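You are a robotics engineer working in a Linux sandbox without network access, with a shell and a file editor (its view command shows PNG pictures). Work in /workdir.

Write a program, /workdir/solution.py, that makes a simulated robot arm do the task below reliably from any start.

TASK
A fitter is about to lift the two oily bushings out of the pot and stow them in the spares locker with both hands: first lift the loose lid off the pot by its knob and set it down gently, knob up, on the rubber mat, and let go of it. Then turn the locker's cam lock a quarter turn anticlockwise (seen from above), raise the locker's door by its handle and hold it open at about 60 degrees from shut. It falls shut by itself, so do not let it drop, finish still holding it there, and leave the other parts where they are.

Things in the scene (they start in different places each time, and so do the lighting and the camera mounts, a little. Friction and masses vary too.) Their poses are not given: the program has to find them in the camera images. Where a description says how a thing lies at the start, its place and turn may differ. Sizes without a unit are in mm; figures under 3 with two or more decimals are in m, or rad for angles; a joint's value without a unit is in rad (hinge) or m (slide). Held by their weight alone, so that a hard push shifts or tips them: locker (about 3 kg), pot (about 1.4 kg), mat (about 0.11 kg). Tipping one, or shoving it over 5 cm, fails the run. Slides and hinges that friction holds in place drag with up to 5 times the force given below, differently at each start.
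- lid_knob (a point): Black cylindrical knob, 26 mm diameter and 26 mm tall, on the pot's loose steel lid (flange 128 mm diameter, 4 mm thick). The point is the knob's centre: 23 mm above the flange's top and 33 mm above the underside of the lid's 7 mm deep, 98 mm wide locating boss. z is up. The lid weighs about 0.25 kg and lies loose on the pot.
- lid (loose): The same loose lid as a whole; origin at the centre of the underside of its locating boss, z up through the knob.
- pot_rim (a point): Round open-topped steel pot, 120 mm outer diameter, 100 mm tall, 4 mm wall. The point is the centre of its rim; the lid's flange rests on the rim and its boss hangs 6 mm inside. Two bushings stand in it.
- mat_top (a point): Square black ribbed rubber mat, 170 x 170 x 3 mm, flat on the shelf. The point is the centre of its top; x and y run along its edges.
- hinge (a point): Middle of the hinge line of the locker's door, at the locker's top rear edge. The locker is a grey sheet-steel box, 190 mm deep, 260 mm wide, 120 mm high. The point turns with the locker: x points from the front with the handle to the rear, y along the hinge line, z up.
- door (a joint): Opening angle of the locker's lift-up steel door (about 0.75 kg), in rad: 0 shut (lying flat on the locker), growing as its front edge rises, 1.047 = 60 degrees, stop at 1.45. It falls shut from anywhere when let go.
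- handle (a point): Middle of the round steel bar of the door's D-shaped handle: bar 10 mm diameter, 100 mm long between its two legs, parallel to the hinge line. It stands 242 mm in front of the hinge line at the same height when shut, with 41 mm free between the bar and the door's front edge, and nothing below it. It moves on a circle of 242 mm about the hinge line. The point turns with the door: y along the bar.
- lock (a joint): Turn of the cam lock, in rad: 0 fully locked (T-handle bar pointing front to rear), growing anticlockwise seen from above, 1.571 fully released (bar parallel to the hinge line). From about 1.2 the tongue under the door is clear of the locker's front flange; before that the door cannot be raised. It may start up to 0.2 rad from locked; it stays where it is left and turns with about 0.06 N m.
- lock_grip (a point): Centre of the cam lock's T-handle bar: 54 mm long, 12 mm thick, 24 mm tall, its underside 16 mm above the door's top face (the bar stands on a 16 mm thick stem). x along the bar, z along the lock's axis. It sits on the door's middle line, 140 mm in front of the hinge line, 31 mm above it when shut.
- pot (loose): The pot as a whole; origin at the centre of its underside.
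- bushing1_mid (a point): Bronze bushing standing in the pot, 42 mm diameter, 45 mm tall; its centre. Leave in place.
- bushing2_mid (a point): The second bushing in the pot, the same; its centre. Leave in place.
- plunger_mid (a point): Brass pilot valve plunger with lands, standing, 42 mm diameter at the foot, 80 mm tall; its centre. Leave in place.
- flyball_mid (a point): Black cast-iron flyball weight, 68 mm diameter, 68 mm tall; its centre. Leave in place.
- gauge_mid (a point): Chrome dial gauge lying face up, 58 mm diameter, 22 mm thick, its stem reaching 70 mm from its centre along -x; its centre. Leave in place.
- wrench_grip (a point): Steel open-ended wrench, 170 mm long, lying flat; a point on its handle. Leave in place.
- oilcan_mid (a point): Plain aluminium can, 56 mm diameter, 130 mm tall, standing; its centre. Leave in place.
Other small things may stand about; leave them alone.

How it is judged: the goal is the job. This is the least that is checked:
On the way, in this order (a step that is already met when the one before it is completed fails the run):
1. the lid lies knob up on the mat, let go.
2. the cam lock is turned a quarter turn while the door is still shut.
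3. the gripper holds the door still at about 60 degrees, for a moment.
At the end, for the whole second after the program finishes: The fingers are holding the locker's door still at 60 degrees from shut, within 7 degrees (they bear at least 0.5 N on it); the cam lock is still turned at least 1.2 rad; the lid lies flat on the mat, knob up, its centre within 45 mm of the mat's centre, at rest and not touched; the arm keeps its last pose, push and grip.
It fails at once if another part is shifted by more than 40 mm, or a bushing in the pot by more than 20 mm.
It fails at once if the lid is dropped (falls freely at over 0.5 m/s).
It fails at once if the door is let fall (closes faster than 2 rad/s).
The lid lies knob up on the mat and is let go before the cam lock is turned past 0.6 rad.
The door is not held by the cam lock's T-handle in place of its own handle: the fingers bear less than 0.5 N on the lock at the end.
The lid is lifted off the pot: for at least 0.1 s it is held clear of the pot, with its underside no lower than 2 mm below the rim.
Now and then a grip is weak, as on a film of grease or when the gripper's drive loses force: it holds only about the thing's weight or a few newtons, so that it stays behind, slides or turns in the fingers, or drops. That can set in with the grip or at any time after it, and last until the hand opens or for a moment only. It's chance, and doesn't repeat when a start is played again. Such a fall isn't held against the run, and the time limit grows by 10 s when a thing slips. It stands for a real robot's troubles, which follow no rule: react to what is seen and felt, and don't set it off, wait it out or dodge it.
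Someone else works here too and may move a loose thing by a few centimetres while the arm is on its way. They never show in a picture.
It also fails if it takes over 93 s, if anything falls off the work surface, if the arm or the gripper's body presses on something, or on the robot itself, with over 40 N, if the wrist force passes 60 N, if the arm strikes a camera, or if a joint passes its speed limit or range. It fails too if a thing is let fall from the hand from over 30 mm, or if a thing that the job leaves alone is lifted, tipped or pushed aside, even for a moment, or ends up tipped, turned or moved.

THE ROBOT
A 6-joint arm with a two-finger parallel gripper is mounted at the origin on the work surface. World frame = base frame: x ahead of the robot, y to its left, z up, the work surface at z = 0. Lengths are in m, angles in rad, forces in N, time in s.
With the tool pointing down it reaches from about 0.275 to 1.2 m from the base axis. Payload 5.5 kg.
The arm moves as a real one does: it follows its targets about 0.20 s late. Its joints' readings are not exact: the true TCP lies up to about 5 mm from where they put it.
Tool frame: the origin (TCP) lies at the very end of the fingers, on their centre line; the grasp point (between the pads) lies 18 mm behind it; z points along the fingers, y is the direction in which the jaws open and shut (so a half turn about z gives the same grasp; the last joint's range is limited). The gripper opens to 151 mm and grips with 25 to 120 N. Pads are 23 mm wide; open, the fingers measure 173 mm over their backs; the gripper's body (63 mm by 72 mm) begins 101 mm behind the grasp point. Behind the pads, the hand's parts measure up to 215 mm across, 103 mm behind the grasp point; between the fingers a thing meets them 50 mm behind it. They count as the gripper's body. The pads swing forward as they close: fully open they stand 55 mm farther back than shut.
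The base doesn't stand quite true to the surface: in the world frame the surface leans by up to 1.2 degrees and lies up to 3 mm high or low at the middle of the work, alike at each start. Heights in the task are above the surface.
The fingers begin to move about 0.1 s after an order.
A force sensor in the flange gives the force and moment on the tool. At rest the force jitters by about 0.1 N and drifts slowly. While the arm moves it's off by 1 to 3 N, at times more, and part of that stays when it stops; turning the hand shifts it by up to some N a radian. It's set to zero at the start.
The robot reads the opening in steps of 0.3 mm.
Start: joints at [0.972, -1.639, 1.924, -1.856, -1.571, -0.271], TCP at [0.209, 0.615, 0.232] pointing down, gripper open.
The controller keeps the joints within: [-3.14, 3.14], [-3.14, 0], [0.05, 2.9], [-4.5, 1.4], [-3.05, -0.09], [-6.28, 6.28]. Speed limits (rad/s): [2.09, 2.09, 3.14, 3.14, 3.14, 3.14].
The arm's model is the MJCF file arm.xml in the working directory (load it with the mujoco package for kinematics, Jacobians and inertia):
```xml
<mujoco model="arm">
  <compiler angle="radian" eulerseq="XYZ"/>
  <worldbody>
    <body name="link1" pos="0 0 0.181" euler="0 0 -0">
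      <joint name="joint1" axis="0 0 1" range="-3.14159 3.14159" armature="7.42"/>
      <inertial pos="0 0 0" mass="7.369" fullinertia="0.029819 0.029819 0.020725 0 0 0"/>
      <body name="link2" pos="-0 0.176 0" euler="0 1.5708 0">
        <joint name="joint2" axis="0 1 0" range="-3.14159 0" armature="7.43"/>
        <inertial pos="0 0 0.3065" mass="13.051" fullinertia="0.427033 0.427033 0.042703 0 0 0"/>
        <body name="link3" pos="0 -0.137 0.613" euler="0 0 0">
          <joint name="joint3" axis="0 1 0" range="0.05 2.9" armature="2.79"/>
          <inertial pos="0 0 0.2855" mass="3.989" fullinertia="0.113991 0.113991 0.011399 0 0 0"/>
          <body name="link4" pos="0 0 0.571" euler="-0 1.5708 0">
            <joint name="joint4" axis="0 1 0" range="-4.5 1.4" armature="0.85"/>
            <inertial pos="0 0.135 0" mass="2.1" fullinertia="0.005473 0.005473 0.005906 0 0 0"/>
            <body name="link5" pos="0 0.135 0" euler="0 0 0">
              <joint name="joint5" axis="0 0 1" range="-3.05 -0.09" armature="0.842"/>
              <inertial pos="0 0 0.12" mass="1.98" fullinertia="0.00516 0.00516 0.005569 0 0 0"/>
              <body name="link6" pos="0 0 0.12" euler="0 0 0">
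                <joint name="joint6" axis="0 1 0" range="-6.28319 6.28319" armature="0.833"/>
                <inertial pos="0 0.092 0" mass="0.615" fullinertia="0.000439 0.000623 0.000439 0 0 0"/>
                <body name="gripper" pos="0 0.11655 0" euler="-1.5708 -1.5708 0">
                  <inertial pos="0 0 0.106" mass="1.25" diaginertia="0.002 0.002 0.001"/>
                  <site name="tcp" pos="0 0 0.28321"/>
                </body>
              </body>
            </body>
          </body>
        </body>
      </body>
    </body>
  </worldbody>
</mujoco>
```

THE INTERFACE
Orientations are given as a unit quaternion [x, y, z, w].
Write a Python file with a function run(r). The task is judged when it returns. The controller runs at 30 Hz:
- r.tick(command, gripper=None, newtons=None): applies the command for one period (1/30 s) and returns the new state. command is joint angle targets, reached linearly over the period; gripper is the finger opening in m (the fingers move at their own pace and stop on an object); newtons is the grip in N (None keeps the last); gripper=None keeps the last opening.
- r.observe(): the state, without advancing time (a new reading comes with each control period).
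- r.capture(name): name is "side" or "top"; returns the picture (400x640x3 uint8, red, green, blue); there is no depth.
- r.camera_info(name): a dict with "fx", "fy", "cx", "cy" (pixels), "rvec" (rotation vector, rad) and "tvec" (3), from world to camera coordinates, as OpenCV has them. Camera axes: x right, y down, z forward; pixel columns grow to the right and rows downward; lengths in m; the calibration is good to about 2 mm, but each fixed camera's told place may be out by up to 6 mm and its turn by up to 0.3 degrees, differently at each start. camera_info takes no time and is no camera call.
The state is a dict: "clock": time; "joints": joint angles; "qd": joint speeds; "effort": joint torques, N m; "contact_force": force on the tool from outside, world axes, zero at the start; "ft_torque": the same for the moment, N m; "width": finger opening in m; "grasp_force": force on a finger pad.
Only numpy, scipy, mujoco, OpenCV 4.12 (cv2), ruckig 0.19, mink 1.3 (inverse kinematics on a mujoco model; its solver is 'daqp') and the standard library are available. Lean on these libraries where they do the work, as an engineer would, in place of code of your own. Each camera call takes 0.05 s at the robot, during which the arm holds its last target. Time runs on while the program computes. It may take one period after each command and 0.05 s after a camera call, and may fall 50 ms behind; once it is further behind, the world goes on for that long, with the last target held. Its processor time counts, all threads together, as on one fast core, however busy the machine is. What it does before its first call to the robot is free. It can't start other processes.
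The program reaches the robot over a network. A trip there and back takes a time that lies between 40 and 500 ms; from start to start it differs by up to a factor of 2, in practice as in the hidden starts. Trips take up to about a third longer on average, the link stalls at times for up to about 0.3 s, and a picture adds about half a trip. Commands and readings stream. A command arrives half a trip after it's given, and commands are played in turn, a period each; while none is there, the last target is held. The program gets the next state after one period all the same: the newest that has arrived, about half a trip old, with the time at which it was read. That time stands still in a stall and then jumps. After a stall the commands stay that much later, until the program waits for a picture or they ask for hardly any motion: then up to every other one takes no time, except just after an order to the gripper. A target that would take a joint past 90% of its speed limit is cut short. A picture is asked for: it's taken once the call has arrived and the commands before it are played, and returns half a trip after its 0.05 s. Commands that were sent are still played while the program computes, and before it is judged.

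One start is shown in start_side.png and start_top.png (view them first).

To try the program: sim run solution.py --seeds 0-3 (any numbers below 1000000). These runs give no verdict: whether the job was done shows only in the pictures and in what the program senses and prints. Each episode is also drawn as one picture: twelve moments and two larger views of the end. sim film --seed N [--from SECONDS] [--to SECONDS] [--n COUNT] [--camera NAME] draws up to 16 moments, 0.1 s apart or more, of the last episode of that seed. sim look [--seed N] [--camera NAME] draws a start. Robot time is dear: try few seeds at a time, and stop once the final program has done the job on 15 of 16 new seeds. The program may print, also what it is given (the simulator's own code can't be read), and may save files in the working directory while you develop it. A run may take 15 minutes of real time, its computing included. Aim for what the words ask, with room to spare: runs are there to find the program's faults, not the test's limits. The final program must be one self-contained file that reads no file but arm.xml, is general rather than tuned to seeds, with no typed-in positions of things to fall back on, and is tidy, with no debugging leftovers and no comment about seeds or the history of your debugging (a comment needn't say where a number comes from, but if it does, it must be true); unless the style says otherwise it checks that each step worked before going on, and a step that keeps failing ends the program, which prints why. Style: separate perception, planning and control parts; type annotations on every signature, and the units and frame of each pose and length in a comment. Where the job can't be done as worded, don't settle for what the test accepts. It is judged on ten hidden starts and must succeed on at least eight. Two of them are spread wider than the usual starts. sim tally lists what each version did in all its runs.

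View /workdir/start_side.png

View /workdir/start_top.png

```bash
cd /workdir; ls -la; cat arm.xml; sim --help; sim run --help; sim look --help; sim film --help; nproc; python -V
```

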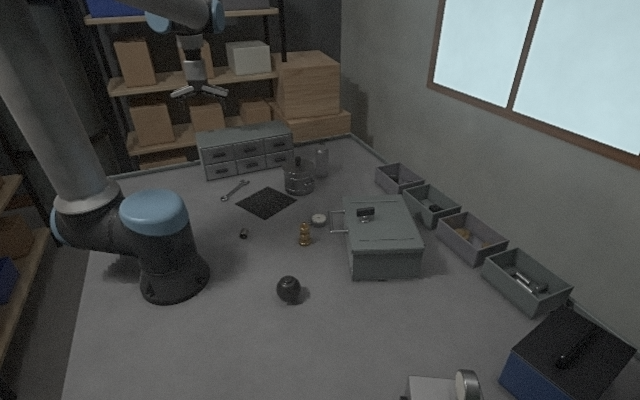

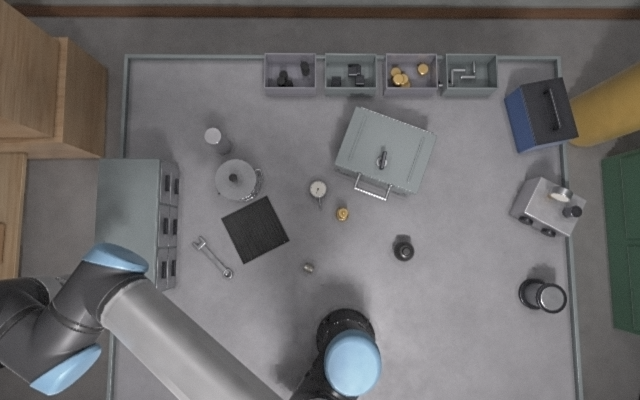

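```text
total 676
drwxr-xr-x  3 agent agent   4096 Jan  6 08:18 .
drwxr-xr-x 23 root  root    4096 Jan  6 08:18 ..
-rw-r--r--  1 agent agent   1917 Jan  1  1970 arm.xml
drwxr-xr-x  2 agent agent   4096 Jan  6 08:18 pics
-rw-r--r--  1 agent agent 352641 Jan  1  1970 start_side.png
-rw-r--r--  1 agent agent 316937 Jan  1  1970 start_top.png
<mujoco model="arm">
  <compiler angle="radian" eulerseq="XYZ"/>
  <worldbody>
    <body name="link1" pos="0 0 0.181" euler="0 0 -0">
      <joint name="joint1" axis="0 0 1" range="-3.14159 3.14159" armature="7.42"/>
      <inertial pos="0 0 0" mass="7.369" fullinertia="0.029819 0.029819 0.020725 0 0 0"/>
      <body name="link2" pos="-0 0.176 0" euler="0 1.5708 0">
        <joint name="joint2" axis="0 1 0" range="-3.14159 0" armature="7.43"/>
        <inertial pos="0 0 0.3065" mass="13.051" fullinertia="0.427033 0.427033 0.042703 0 0 0"/>
        <body name="link3" pos="0 -0.137 0.613" euler="0 0 0">
          <joint name="joint3" axis="0 1 0" range="0.05 2.9" armature="2.79"/>
          <inertial pos="0 0 0.2855" mass="3.989" fullinertia="0.113991 0.113991 0.011399 0 0 0"/>
          <body name="link4" pos="0 0 0.571" euler="-0 1.5708 0">
            <joint name="joint4" axis="0 1 0" range="-4.5 1.4" armature="0.85"/>
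            <inertial pos="0 0.135 0" mass="2.1" fullinertia="0.005473 0.005473 0.005906 0 0 0"/>
            <body name="link5" pos="0 0.135 0" euler="0 0 0">
              <joint name="joint5" axis="0 0 1" range="-3.05 -0.09" armature="0.842"/>
              <inertial pos="0 0 0.12" mass="1.98" fullinertia="0.00516 0.00516 0.005569 0 0 0"/>
              <body name="link6" pos="0 0 0.12" euler="0 0 0">
                <joint name="joint6" axis="0 1 0" range="-6.28319 6.28319" armature="0.833"/>
                <inertial pos="0 0.092 0" mass="0.615" fullinertia="0.000439 0.000623 0.000439 0 0 0"/>
                <body name="gripper" pos="0 0.11655 0" euler="-1.5708 -1.5708 0">
                  <inertial pos="0 0 0.106" mass="1.25" diaginertia="0.002 0.002 0.001"/>
                  <site name="tcp" pos="0 0 0.28321"/>
                </body>
              </body>
            </body>
          </body>
        </body>
      </body>
    </body>
  </worldbody>
</mujoco>usage: sim [-h] {run,look,film,tally} ...

positional arguments:
  {run,look,film,tally}

options:
  -h, --help            show this help message and exit
usage: sim run [-h] [--seeds SEEDS] [--film] program

positional arguments:
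  program

options:
  -h, --help     show this help message and exit
  --seeds SEEDS
  --film
usage: sim look [-h] [--seed SEED] [--camera CAMERA]

options:
  -h, --help       show this help message and exit
  --seed SEED
  --camera CAMERA
usage: sim film [-h] [--seed SEED] [--from START] [--to STOP] [--n N]
                [--camera CAMERA]

options:
  -h, --help       show this help message and exit
  --seed SEED
  --from START
  --to STOP
  --n N
  --camera CAMERA
4
Python 3.13.15
```

```bash
cd /workdir; for s in 0 1 2; do sim look --seed $s; done; sim look --seed 1 --camera top; ls -la pics; sim tally; pip list 2>/dev/null
```

```text
picture: /workdir/pics/look_1.png
picture: /workdir/pics/look_2.png
picture: /workdir/pics/look_3.png
picture: /workdir/pics/look_4.png
total 1352
drwxr-xr-x 2 agent agent   4096 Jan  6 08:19 .
drwxr-xr-x 3 agent agent   4096 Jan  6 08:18 ..
-rw-r--r-- 1 agent agent 352517 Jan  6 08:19 look_1.png
-rw-r--r-- 1 agent agent 343625 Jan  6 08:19 look_2.png
-rw-r--r-- 1 agent agent 355681 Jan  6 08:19 look_3.png
-rw-r--r-- 1 agent agent 318726 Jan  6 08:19 look_4.png
no runs yet
```

```bash
cd /workdir; mkdir -p data; cat > grab.py <<'E'
import numpy as np, cv2, pickle, os, time
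def run(r):
    s=r.observe(); print(s)
    d={'state':s}
    for n in ('top','side'):
        d[n+'_info']=r.camera_info(n); print(d[n+'_info'])
        d[n]=[]
        for k in range(2):
            d[n].append(r.capture(n)); print(r.observe()['clock'])
    name='data/g_%d.pkl'%time.time_ns()
    pickle.dump(d,open(name,'wb')); print(name)
E
time sim run grab.py --seeds 0-7; ls data pics
```

```text
seed 0: ran (2.45 s)
  peaks (forces smoothed over 0.04 s; joint_speed as a share of its limit): {'wrist_N': 0.06, 'joint_speed': 0.0}
  printed:
    {'clock': 0.0, 'joints': array([ 0.97198192, -1.63870995,  1.92423469, -1.85629314, -1.5707992 ,
           -0.27104707]), 'qd': array([ 5.82394296e-05, -1.06659854e-04, -1.35684493e-03,  4.72562939e-04,
           -9.50071126e-04, -2.81582949e-04]), 'effort': array([ 1.10668666e+00, -4.11848040e+01, -4.69474746e+01, -4.52044519e+00,
            5.70789496e-02,  1.37713105e-02]), 'contact_force': array([0., 0., 0.]), 'ft_torque': array([-7.73472962e-05, -1.08830117e-03,  6.58324695e-04]), 'grasp_force': 0.0, 'width': 0.15069600000000002}
    {'fx': 374.5074097728693, 'fy': 374.5074097728693, 'cx': 323.56316495061066, 'cy': 200.7191561442093, 'rvec': array([ 2.14048437, -2.15581246,  0.1600221 ]), 'tvec': array([0.07484792, 0.47239924, 1.18762944])}
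    0.2083
    0.525
    {'fx': 352.93489494068433, 'fy': 352.93489494068433, 'cx': 317.1520478312926, 'cy': 200.73562402084968, 'rvec': array([ 2.10236192, -0.35753855,  0.23743683]), 'tvec': array([-0.4127591 ,  0.2061453 ,  0.99990974])}
    0.7917
    1.075
    data/g_1799223581053661028.pkl
seed 1: ran (2.35 s)
  peaks (forces smoothed over 0.04 s; joint_speed as a share of its limit): {'wrist_N': 0.06, 'joint_speed': 0.0}
  printed:
    {'clock': 0.0, 'joints': array([ 0.97200386, -1.63868984,  1.9242041 , -1.85631498, -1.57079301,
           -0.27098904]), 'qd': array([-0.00045101,  0.00025233, -0.00124823,  0.0007484 ,  0.00046701,
            0.00036097]), 'effort': array([ 1.11413065e+00, -4.12298178e+01, -4.69304848e+01, -4.51534733e+00,
            9.50118623e-02,  3.20070484e-02]), 'contact_force': array([0., 0., 0.]), 'ft_torque': array([0.01261403, 0.00840887, 0.0047531 ]), 'grasp_force': 0.0, 'width': 0.15069600000000002}
    {'fx': 374.5074097728693, 'fy': 374.5074097728693, 'cx': 323.56316495061066, 'cy': 200.7191561442093, 'rvec': array([ 2.11944869, -2.16254704,  0.16442524]), 'tvec': array([0.09584017, 0.46738884, 1.20616631])}
    0.1833
    0.4417
    {'fx': 352.93489494068433, 'fy': 352.93489494068433, 'cx': 317.1520478312926, 'cy': 200.73562402084968, 'rvec': array([ 2.1072882 , -0.39721928,  0.21365191]), 'tvec': array([-0.39869234,  0.22651763,  0.99961298])}
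    0.7
    0.9833
    data/g_1799223581212369746.pkl
seed 2: ran (2.41 s)
  peaks (forces smoothed over 0.04 s; joint_speed as a share of its limit): {'wrist_N': 0.06, 'joint_speed': 0.0}
  printed:
    {'clock': 0.0, 'joints': array([ 0.97203339, -1.63868909,  1.92421821, -1.85629519, -1.57081688,
           -0.27097143]), 'qd': array([-0.00054285, -0.00020746, -0.00015108,  0.00104476,  0.00011019,
           -0.00082308]), 'effort': array([ 1.10680998e+00, -4.12600765e+01, -4.69488161e+01, -4.52112951e+00,
            6.01937506e-02, -2.46867009e-02]), 'contact_force': array([0., 0., 0.]), 'ft_torque': array([-0.00019364,  0.00183254,  0.00138191]), 'grasp_force': 0.0, 'width': 0.15069600000000002}
    {'fx': 374.5074097728693, 'fy': 374.5074097728693, 'cx': 323.56316495061066, 'cy': 200.7191561442093, 'rvec': array([ 2.17378436, -2.13909742,  0.19088614]), 'tvec': array([0.06407652, 0.47701782, 1.21428744])}
    0.1917
    0.4833
    {'fx': 352.93489494068433, 'fy': 352.93489494068433, 'cx': 317.1520478312926, 'cy': 200.73562402084968, 'rvec': array([ 2.13268078, -0.38187428,  0.24787768]), 'tvec': array([-0.41926097,  0.21445122,  1.00610731])}
    0.7667
    1.025
    data/g_1799223580559866393.pkl
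seed 3: ran (2.06 s)
  peaks (forces smoothed over 0.04 s; joint_speed as a share of its limit): {'wrist_N': 0.04, 'joint_speed': 0.0}
  printed:
    {'clock': 0.0, 'joints': array([ 0.97201211, -1.63869304,  1.9241963 , -1.85629768, -1.57076348,
           -0.2710006 ]), 'qd': array([-0.00066412,  0.00049046, -0.00053878,  0.00119135, -0.00048151,
           -0.00065014]), 'effort': array([ 1.07807921e+00, -4.13109142e+01, -4.69565496e+01, -4.48261771e+00,
            7.63924141e-02, -4.88234098e-03]), 'contact_force': array([0., 0., 0.]), 'ft_torque': array([-0.00993033,  0.00155536,  0.00757014]), 'grasp_force': 0.0, 'width': 0.15069600000000002}
    {'fx': 374.5074097728693, 'fy': 374.5074097728693, 'cx': 323.56316495061066, 'cy': 200.7191561442093, 'rvec': array([ 2.18155069, -2.13166532,  0.12083879]), 'tvec': array([0.08783946, 0.45381573, 1.22476033])}
    0.1333
    0.3333
    {'fx': 352.93489494068433, 'fy': 352.93489494068433, 'cx': 317.1520478312926, 'cy': 200.73562402084968, 'rvec': array([ 2.10443503, -0.37230192,  0.24904311]), 'tvec': array([-0.39837557,  0.21305296,  0.98262524])}
    0.525
    0.7083
    data/g_1799223581943126048.pkl
seed 4: ran (2.12 s)
  peaks (forces smoothed over 0.04 s; joint_speed as a share of its limit): {'wrist_N': 0.06, 'joint_speed': 0.0}
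  printed:
    {'clock': 0.0, 'joints': array([ 0.97200903, -1.63868892,  1.92421201, -1.85628009, -1.57078843,
           -0.27100209]), 'qd': array([-0.0003905 ,  0.00029689, -0.00082884,  0.00045034, -0.00067593,
           -0.00010641]), 'effort': array([ 1.10082343e+00, -4.12867108e+01, -4.69567033e+01, -4.50751662e+00,
            2.94944560e-02, -1.87442612e-02]), 'contact_force': array([0., 0., 0.]), 'ft_torque': array([ 0.00176156, -0.00329471,  0.01541762]), 'grasp_force': 0.0, 'width': 0.15069600000000002}
    {'fx': 374.5074097728693, 'fy': 374.5074097728693, 'cx': 323.56316495061066, 'cy': 200.7191561442093, 'rvec': array([ 2.14590474, -2.12186932,  0.15313885]), 'tvec': array([0.08662757, 0.47464568, 1.2069783 ])}
    0.1583
    0.3583
    {'fx': 352.93489494068433, 'fy': 352.93489494068433, 'cx': 317.1520478312926, 'cy': 200.73562402084968, 'rvec': array([ 2.12433953, -0.32155941,  0.20405123]), 'tvec': array([-0.3958819 ,  0.20277939,  1.04034586])}
    0.5667
    0.7667
    data/g_1799223587621429231.pkl
seed 5: ran (2.48 s)
  peaks (forces smoothed over 0.04 s; joint_speed as a share of its limit): {'wrist_N': 0.06, 'joint_speed': 0.0}
  printed:
    {'clock': 0.0, 'joints': array([ 0.97201376, -1.63871218,  1.92420631, -1.85633114, -1.57078426,
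           -0.27102966]), 'qd': array([-0.00010991,  0.00089971, -0.0009784 ,  0.00012177, -0.00010907,
           -0.00029316]), 'effort': array([ 1.10421889e+00, -4.13496255e+01, -4.69910860e+01, -4.49169490e+00,
            2.02811970e-02,  1.60218614e-02]), 'contact_force': array([0., 0., 0.]), 'ft_torque': array([-0.01483777, -0.00521861, -0.00126587]), 'grasp_force': 0.0, 'width': 0.15069600000000002}
    {'fx': 374.5074097728693, 'fy': 374.5074097728693, 'cx': 323.56316495061066, 'cy': 200.7191561442093, 'rvec': array([ 2.14120892, -2.17404933,  0.17265952]), 'tvec': array([0.08106063, 0.46030073, 1.20414051])}
    0.2167
    0.5167
    {'fx': 352.93489494068433, 'fy': 352.93489494068433, 'cx': 317.1520478312926, 'cy': 200.73562402084968, 'rvec': array([ 2.08969124, -0.40099508,  0.22160963]), 'tvec': array([-0.38989624,  0.24404363,  1.00360322])}
    0.8
    1.0917
    data/g_1799223588197928571.pkl
seed 6: ran (2.65 s)
  peaks (forces smoothed over 0.04 s; joint_speed as a share of its limit): {'wrist_N': 0.06, 'joint_speed': 0.0}
  printed:
    {'clock': 0.0, 'joints': array([ 0.97197995, -1.63871579,  1.92420552, -1.85630709, -1.57082417,
           -0.27097522]), 'qd': array([-7.08118080e-04,  7.57428603e-04, -5.65123981e-04,  3.92193779e-04,
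           -5.71956352e-04, -5.14694141e-05]), 'effort': array([ 1.09014915e+00, -4.12903339e+01, -4.69510873e+01, -4.47534767e+00,
            9.30461994e-02,  1.53901604e-02]), 'contact_force': array([0., 0., 0.]), 'ft_torque': array([ 0.00183523, -0.00992967,  0.00684687]), 'grasp_force': 0.0, 'width': 0.15069600000000002}
    {'fx': 374.5074097728693, 'fy': 374.5074097728693, 'cx': 323.56316495061066, 'cy': 200.7191561442093, 'rvec': array([ 2.17081784, -2.14293672,  0.14313691]), 'tvec': array([0.06327212, 0.47551579, 1.20738158])}
    0.2167
    0.525
    {'fx': 352.93489494068433, 'fy': 352.93489494068433, 'cx': 317.1520478312926, 'cy': 200.73562402084968, 'rvec': array([ 2.10474208, -0.31787375,  0.24371281]), 'tvec': array([-0.40762422,  0.21012096,  1.01016   ])}
    0.8167
    1.2667
    data/g_1799223588779350218.pkl
seed 7: ran (2.14 s)
  peaks (forces smoothed over 0.04 s; joint_speed as a share of its limit): {'wrist_N': 0.06, 'joint_speed': 0.0}
  printed:
    {'clock': 0.0, 'joints': array([ 0.97198799, -1.63868817,  1.92420084, -1.85633956, -1.57078825,
           -0.27102255]), 'qd': array([-0.00060367,  0.00015033, -0.00058047,  0.00084537,  0.0002746 ,
           -0.00070726]), 'effort': array([ 1.09993209e+00, -4.12516313e+01, -4.69789106e+01, -4.44261060e+00,
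            3.38908403e-02, -4.76981408e-02]), 'contact_force': array([0., 0., 0.]), 'ft_torque': array([ 0.01170137, -0.0040786 , -0.01080392]), 'grasp_force': 0.0, 'width': 0.15069600000000002}
    {'fx': 374.5074097728693, 'fy': 374.5074097728693, 'cx': 323.56316495061066, 'cy': 200.7191561442093, 'rvec': array([ 2.16435849, -2.10226341,  0.15447295]), 'tvec': array([0.08303822, 0.47040545, 1.18780371])}
    0.1583
    0.375
    {'fx': 352.93489494068433, 'fy': 352.93489494068433, 'cx': 317.1520478312926, 'cy': 200.73562402084968, 'rvec': array([ 2.10952342, -0.38727507,  0.20592707]), 'tvec': array([-0.37971433,  0.21584451,  1.02665067])}
    0.5833
    0.7833
    data/g_1799223588991846508.pkl
8 run
data:
g_1799223580559866393.pkl
g_1799223581053661028.pkl
g_1799223581212369746.pkl
g_1799223581943126048.pkl
g_1799223587621429231.pkl
g_1799223588197928571.pkl
g_1799223588779350218.pkl
g_1799223588991846508.pkl

pics:
look_1.png
look_2.png
look_3.png
look_4.png

real	0m14.155s
user	0m0.033s
sys	0m0.012s
```

```bash
cd /workdir; cat > v.py <<'E'
import pickle,glob,cv2,numpy as np
fs=sorted(glob.glob('data/g_*.pkl'))
D=[pickle.load(open(f,'rb')) for f in fs]
for n in ('top','side'):
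    im=np.vstack([np.hstack([D[i][n][0],D[i+1][n][0]]) for i in range(0,8,2)])
    cv2.imwrite(f'pics/all_{n}.png',im[...,::-1])
    for d in D:
        R=cv2.Rodrigues(d[n+'_info']['rvec'])[0]; print(n,-R.T@d[n+'_info']['tvec'], R[2], np.std(d[n][0].astype(float)-d[n][1])/1.41)
E
python v.py
```

View /workdir/pics/all_top.png

View /workdir/pics/all_side.png

```text
top [0.29015526 0.10458172 1.26925899] [ 0.14874254 -0.02629516 -0.98852629] 1.709291315258549
top [0.29677576 0.07700854 1.2430691 ] [ 0.14417619 -0.00452903 -0.98954167] 1.5592552436671716
top [0.27883788 0.08761708 1.26374346] [ 1.53253198e-01 -9.69114677e-04 -9.88186479e-01] 1.5105090015032496
top [0.30316305 0.0877853  1.27046773] [ 0.11860478  0.0084075  -0.99290595] 1.625180751726869
top [0.27982336 0.07452006 1.26717604] [ 0.15570965  0.01401758 -0.9877034 ] 1.5580920614556881
top [0.28897421 0.09944493 1.25499265] [ 0.13959712 -0.0205538  -0.98999504] 1.6562704053228405
top [0.3160847  0.0734518  1.25800803] [ 0.12810937 -0.00326258 -0.99175468] 1.614376897566024
top [0.27596544 0.07816239 1.24771311] [ 0.15654228  0.01512182 -0.98755549] 1.5616381967833286
side [ 0.10798277 -0.81451379  0.74761488] [ 0.3183752   0.77031595 -0.55249485] 1.9899909983408635
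side [ 0.11289001 -0.83283623  0.71156525] [ 0.30721499  0.79380632 -0.52487186] 2.0901052561718814
side [ 0.11215868 -0.81848248  0.72594682] [ 0.30416817  0.78731557 -0.53629834] 1.9332823110447221
side [ 0.09242685 -0.80898108  0.71179626] [ 0.31999535  0.78669965 -0.52792673] 2.088518203753062
side [ 0.1274871  -0.84560021  0.7408568 ] [ 0.26865848  0.79742291 -0.5403141 ] 2.058419681858739
side [ 0.0950747  -0.82178439  0.73104515] [ 0.31361691  0.79327132 -0.52188606] 1.9641555596310194
side [ 0.11276756 -0.83225128  0.72482607] [ 0.2969786   0.80013584 -0.52113947] 3.284793372925724
side [ 0.09403012 -0.8370607   0.73162227] [ 0.2951189   0.79023086 -0.53706613] 1.9839820088842435
```

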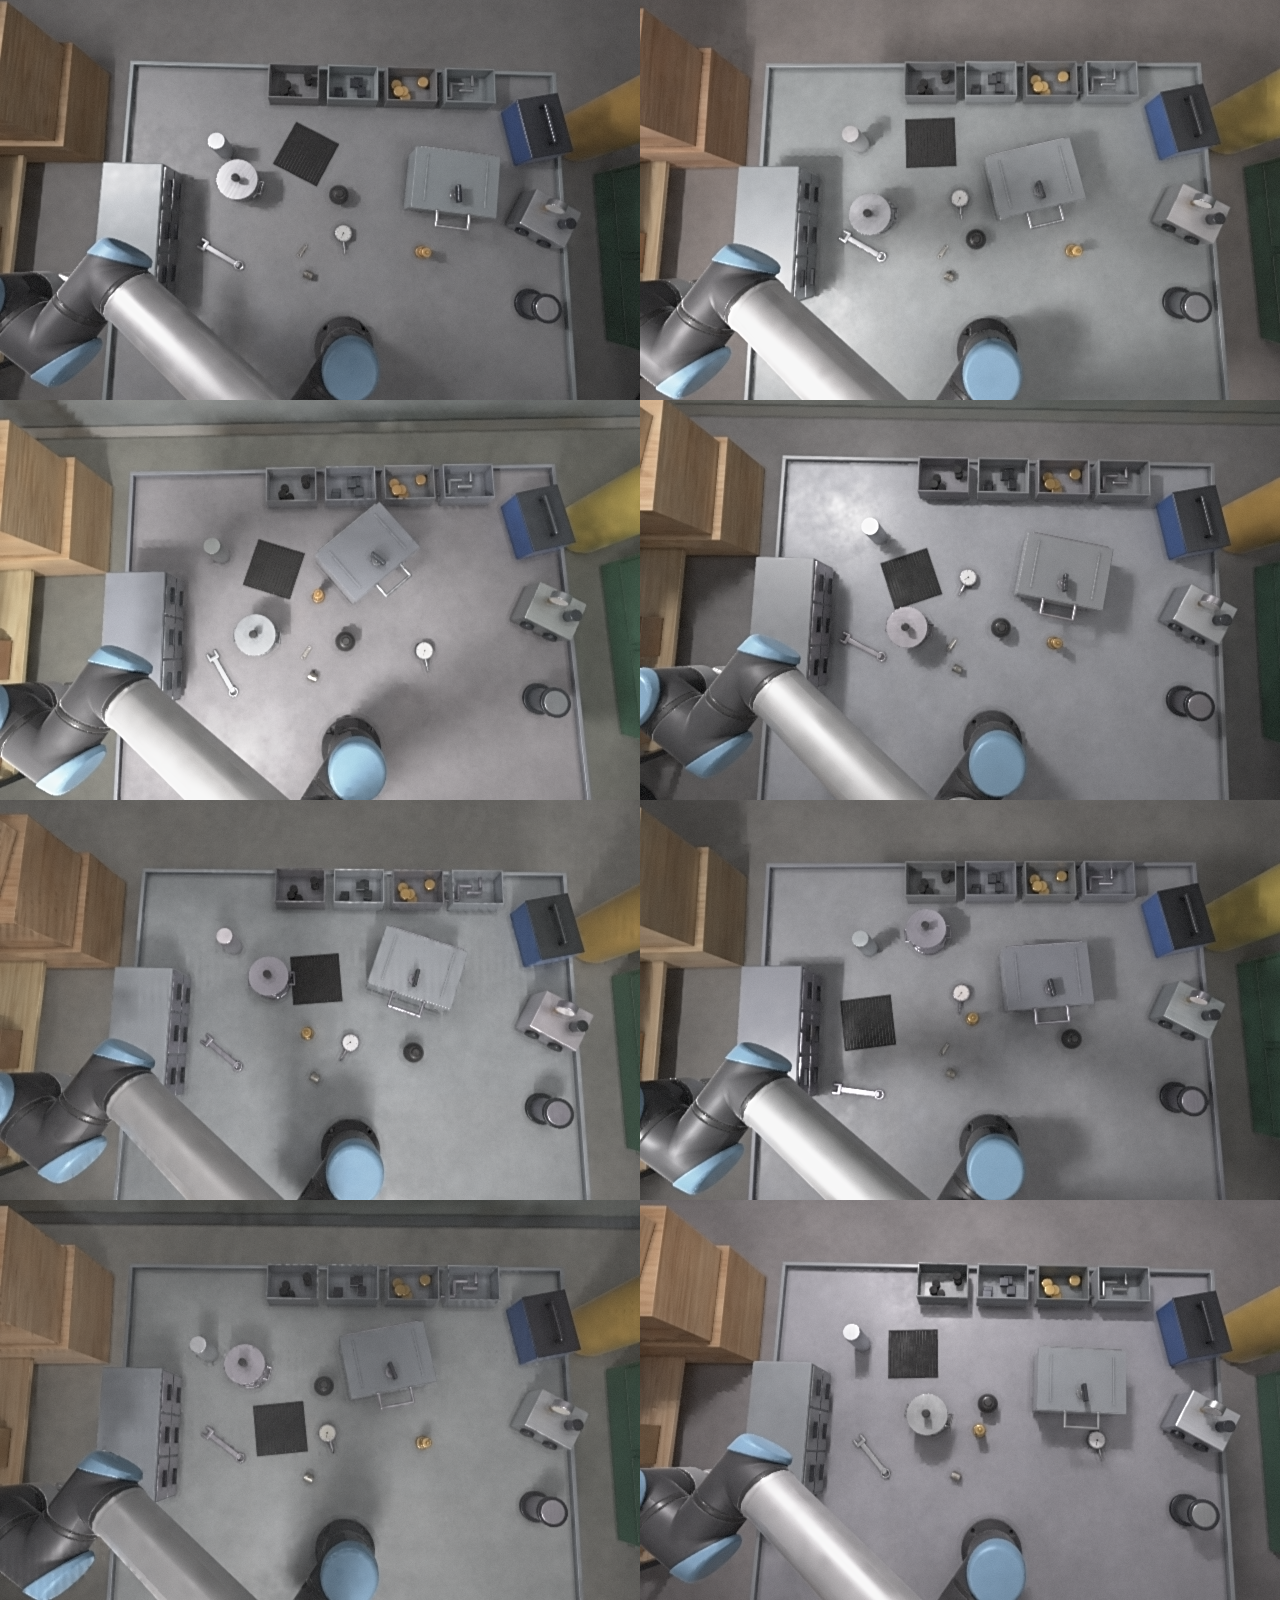

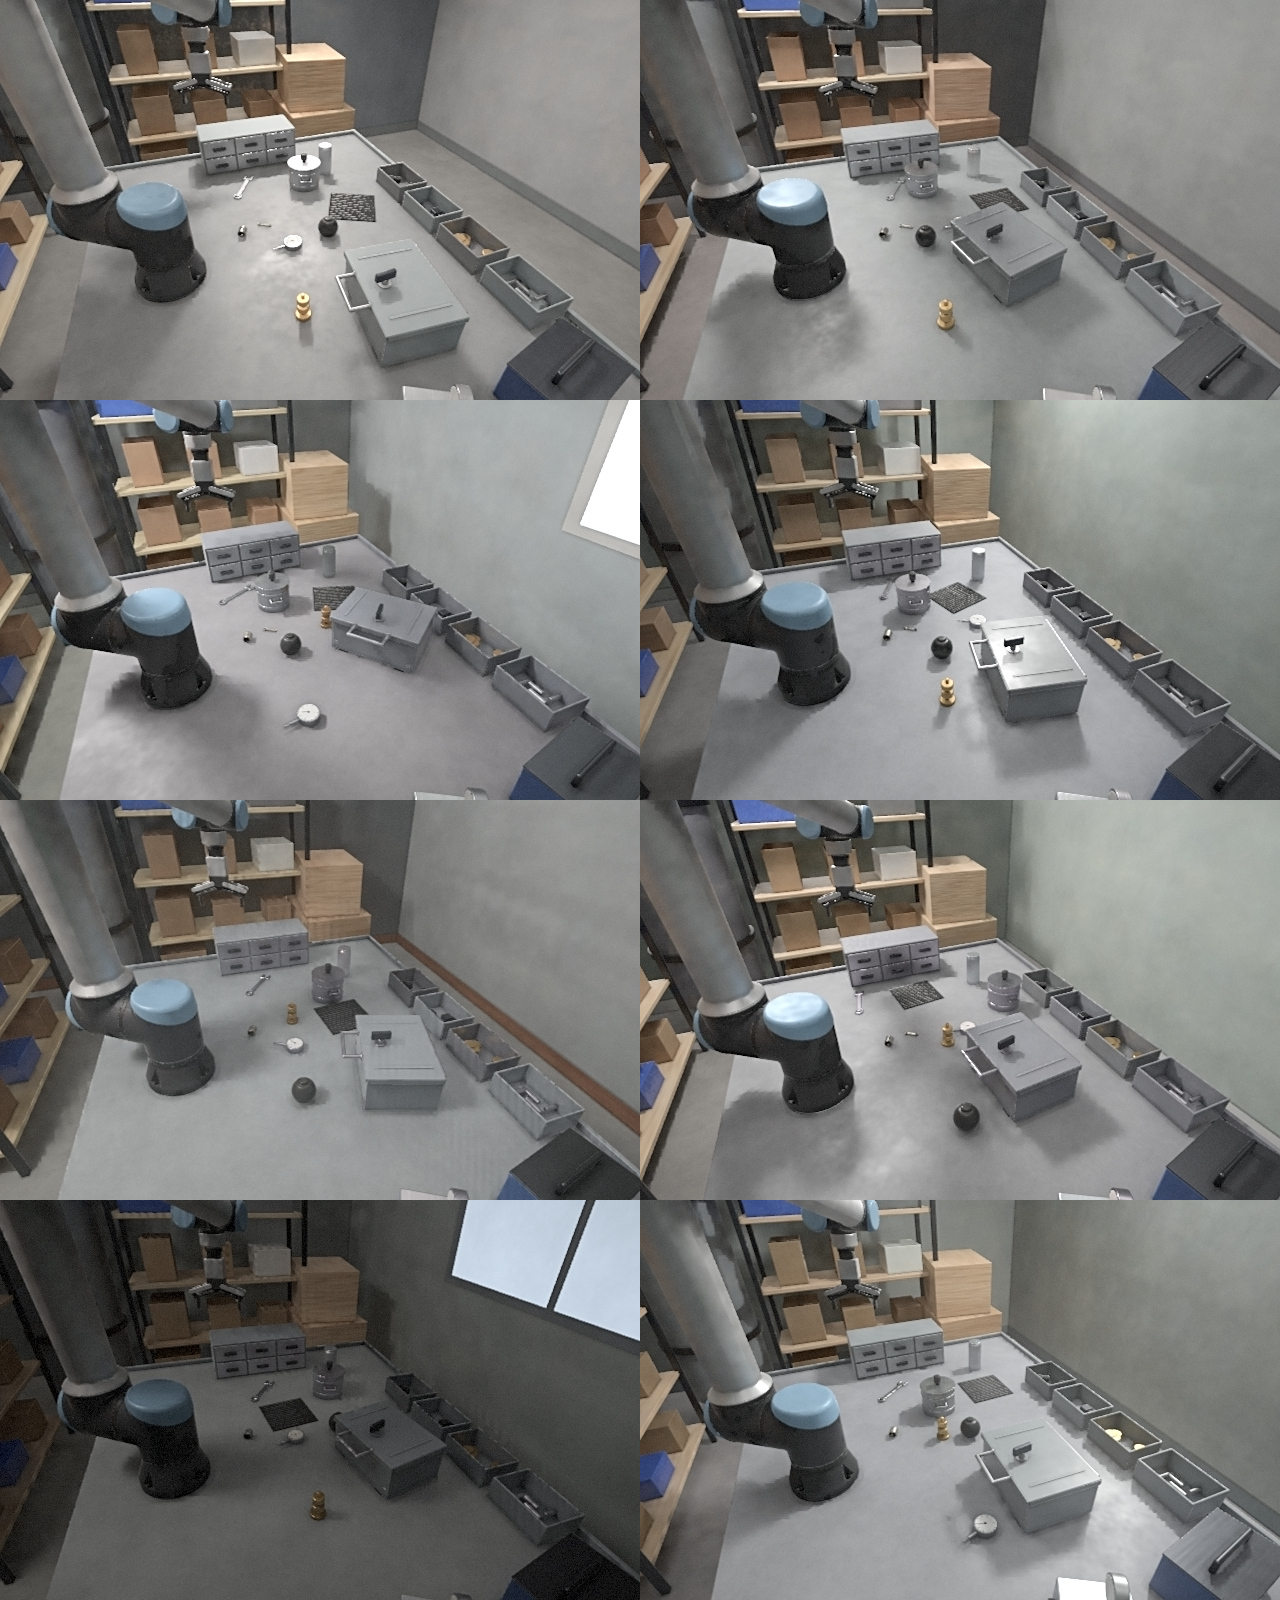

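```bash
cd /workdir; cat > v2.py <<'E'
import pickle,glob,cv2,numpy as np
fs=sorted(glob.glob('data/g_*.pkl'))
D=[pickle.load(open(f,'rb')) for f in fs]
def crop(i,n,x,y,w,h,s):
    im=np.mean(D[i][n],0)[y:y+h,x:x+w]
    return cv2.resize(im,None,fx=s,fy=s,interpolation=cv2.INTER_CUBIC).clip(0,255).astype(np.uint8)
a=np.hstack([crop(0,'top',385,125,130,120,6),crop(0,'side',325,235,150,120,6)])
b=np.hstack([crop(2,'top',305,95,130,120,6),crop(2,'side',305,170,150,120,6)])
cv2.imwrite('pics/z1.png',np.vstack([a,b])[...,::-1])
a=np.hstack([crop(0,'top',195,115,150,100,6),crop(0,'side',270,135,120,100,6)])
b=np.hstack([crop(4,'top',205,115,150,100,6),crop(4,'side',280,140,120,100,6)])
cv2.imwrite('pics/z2.png',np.vstack([a,b])[...,::-1])
cv2.imwrite('pics/z3.png',crop(2,'side',150,0,120,130,8)[...,::-1])
E
python v2.py
```

View /workdir/pics/z1.png

View /workdir/pics/z2.png

View /workdir/pics/z3.png

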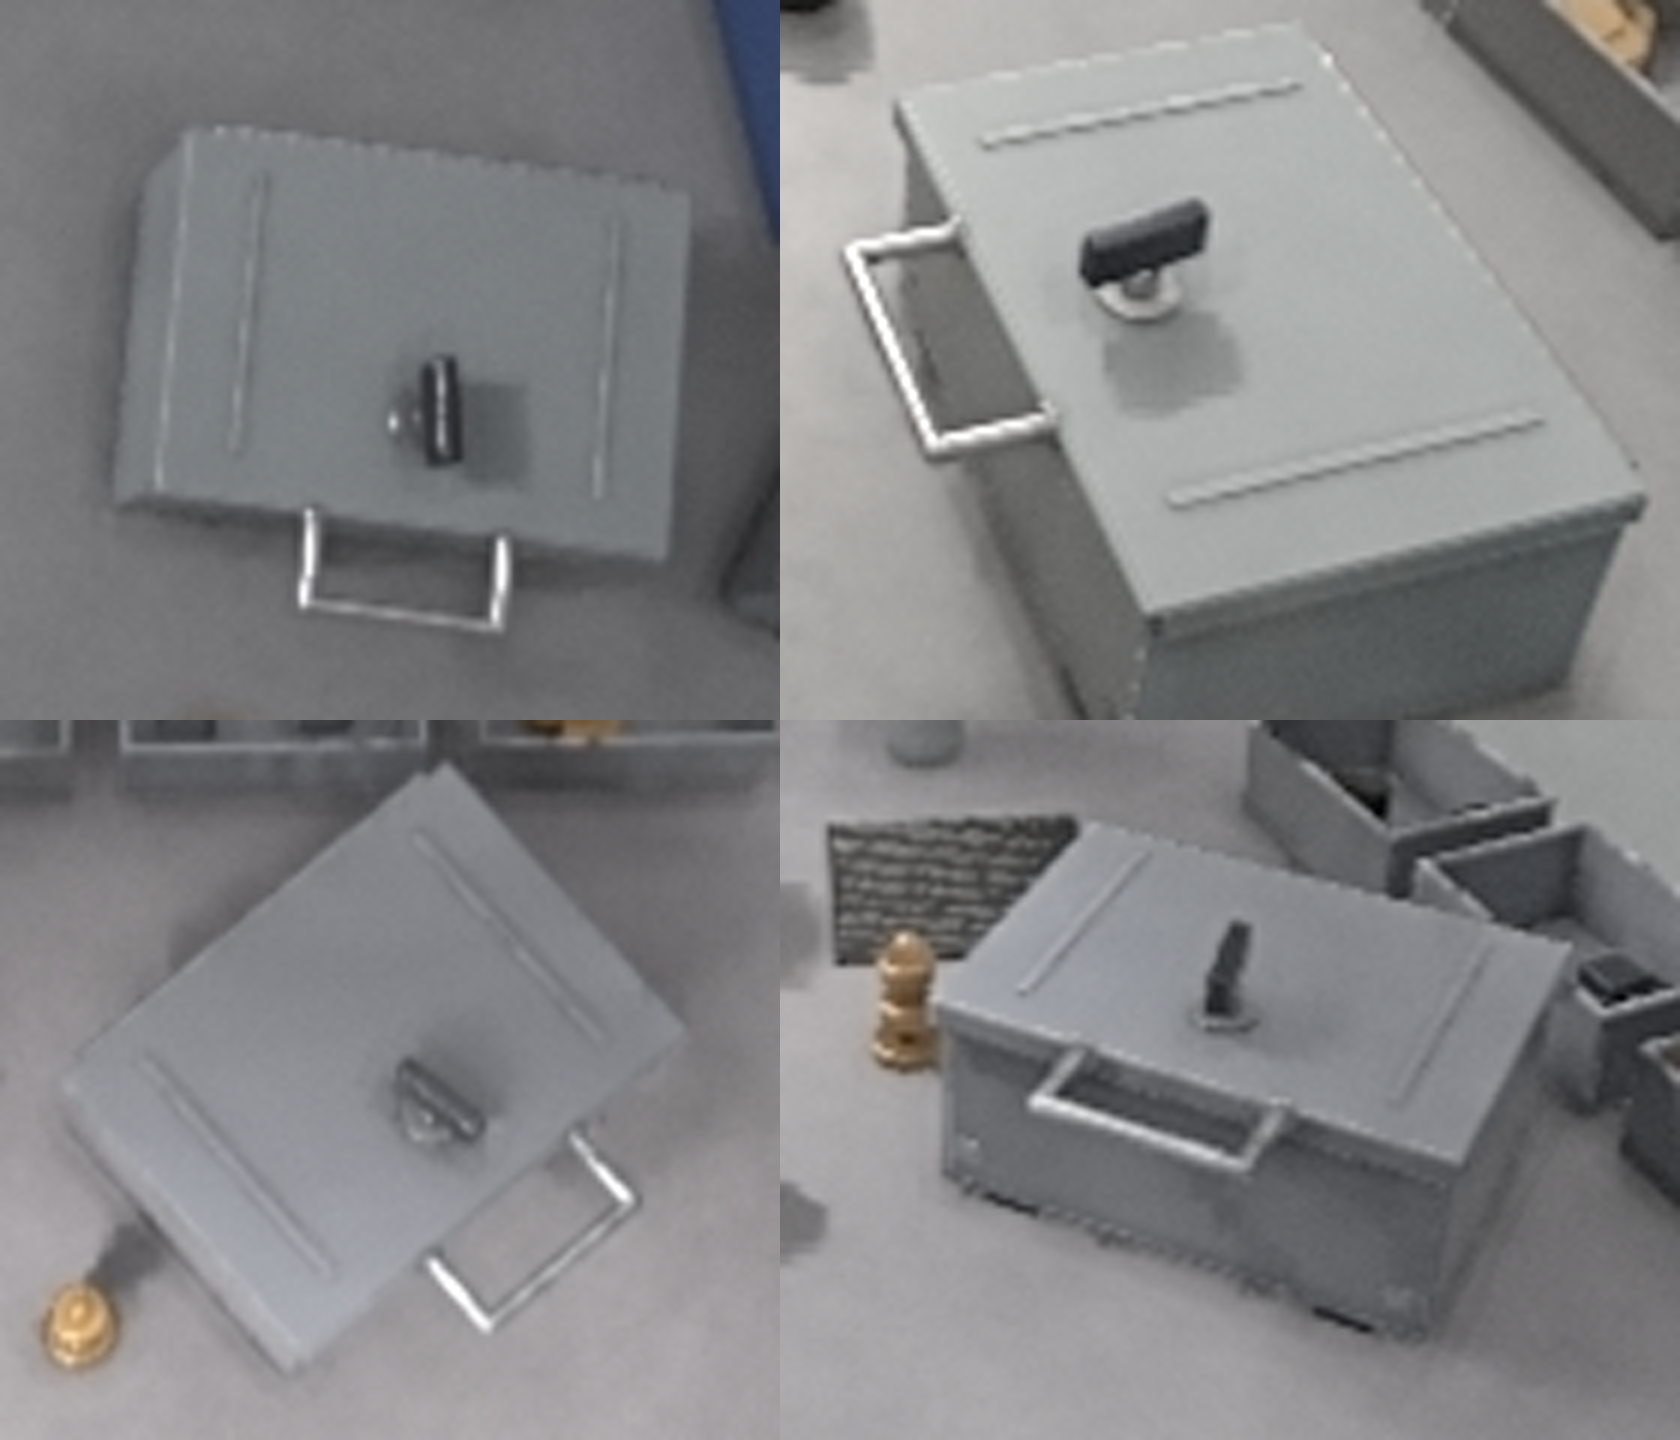

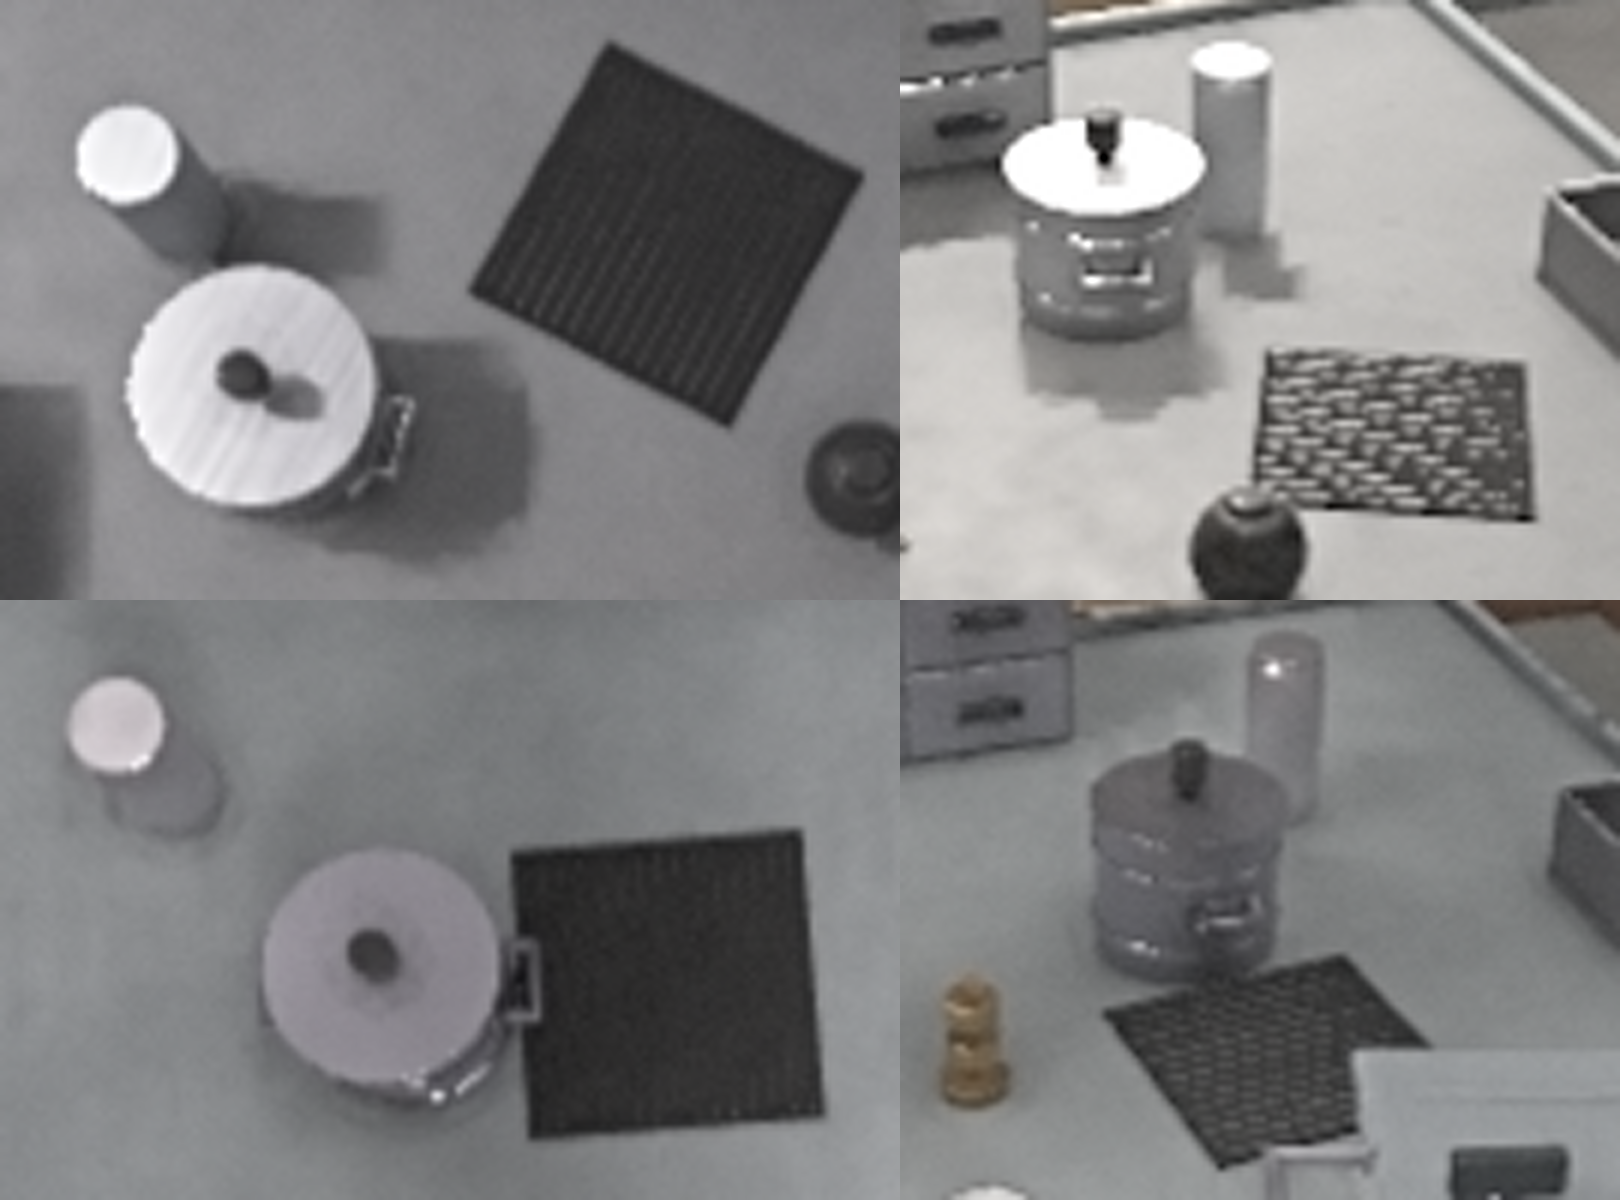

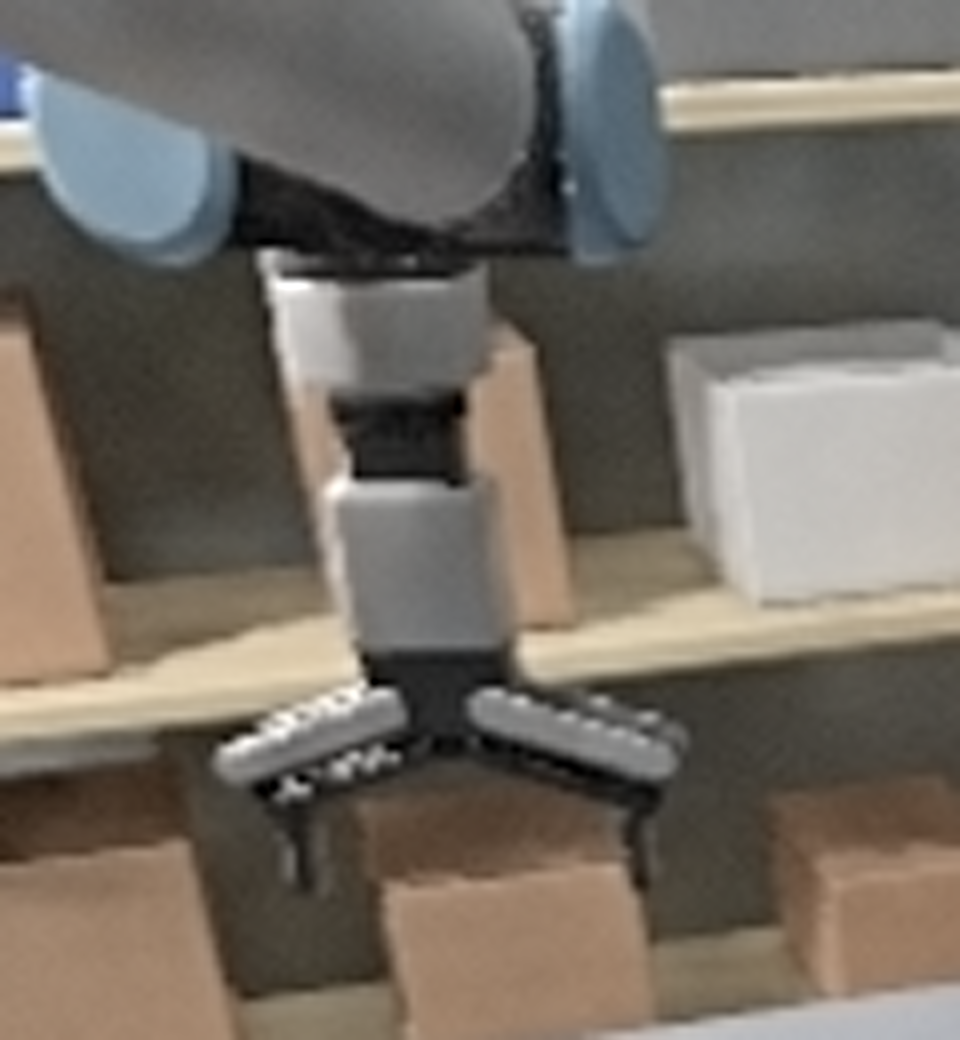

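View /workdir/pics/z1.png

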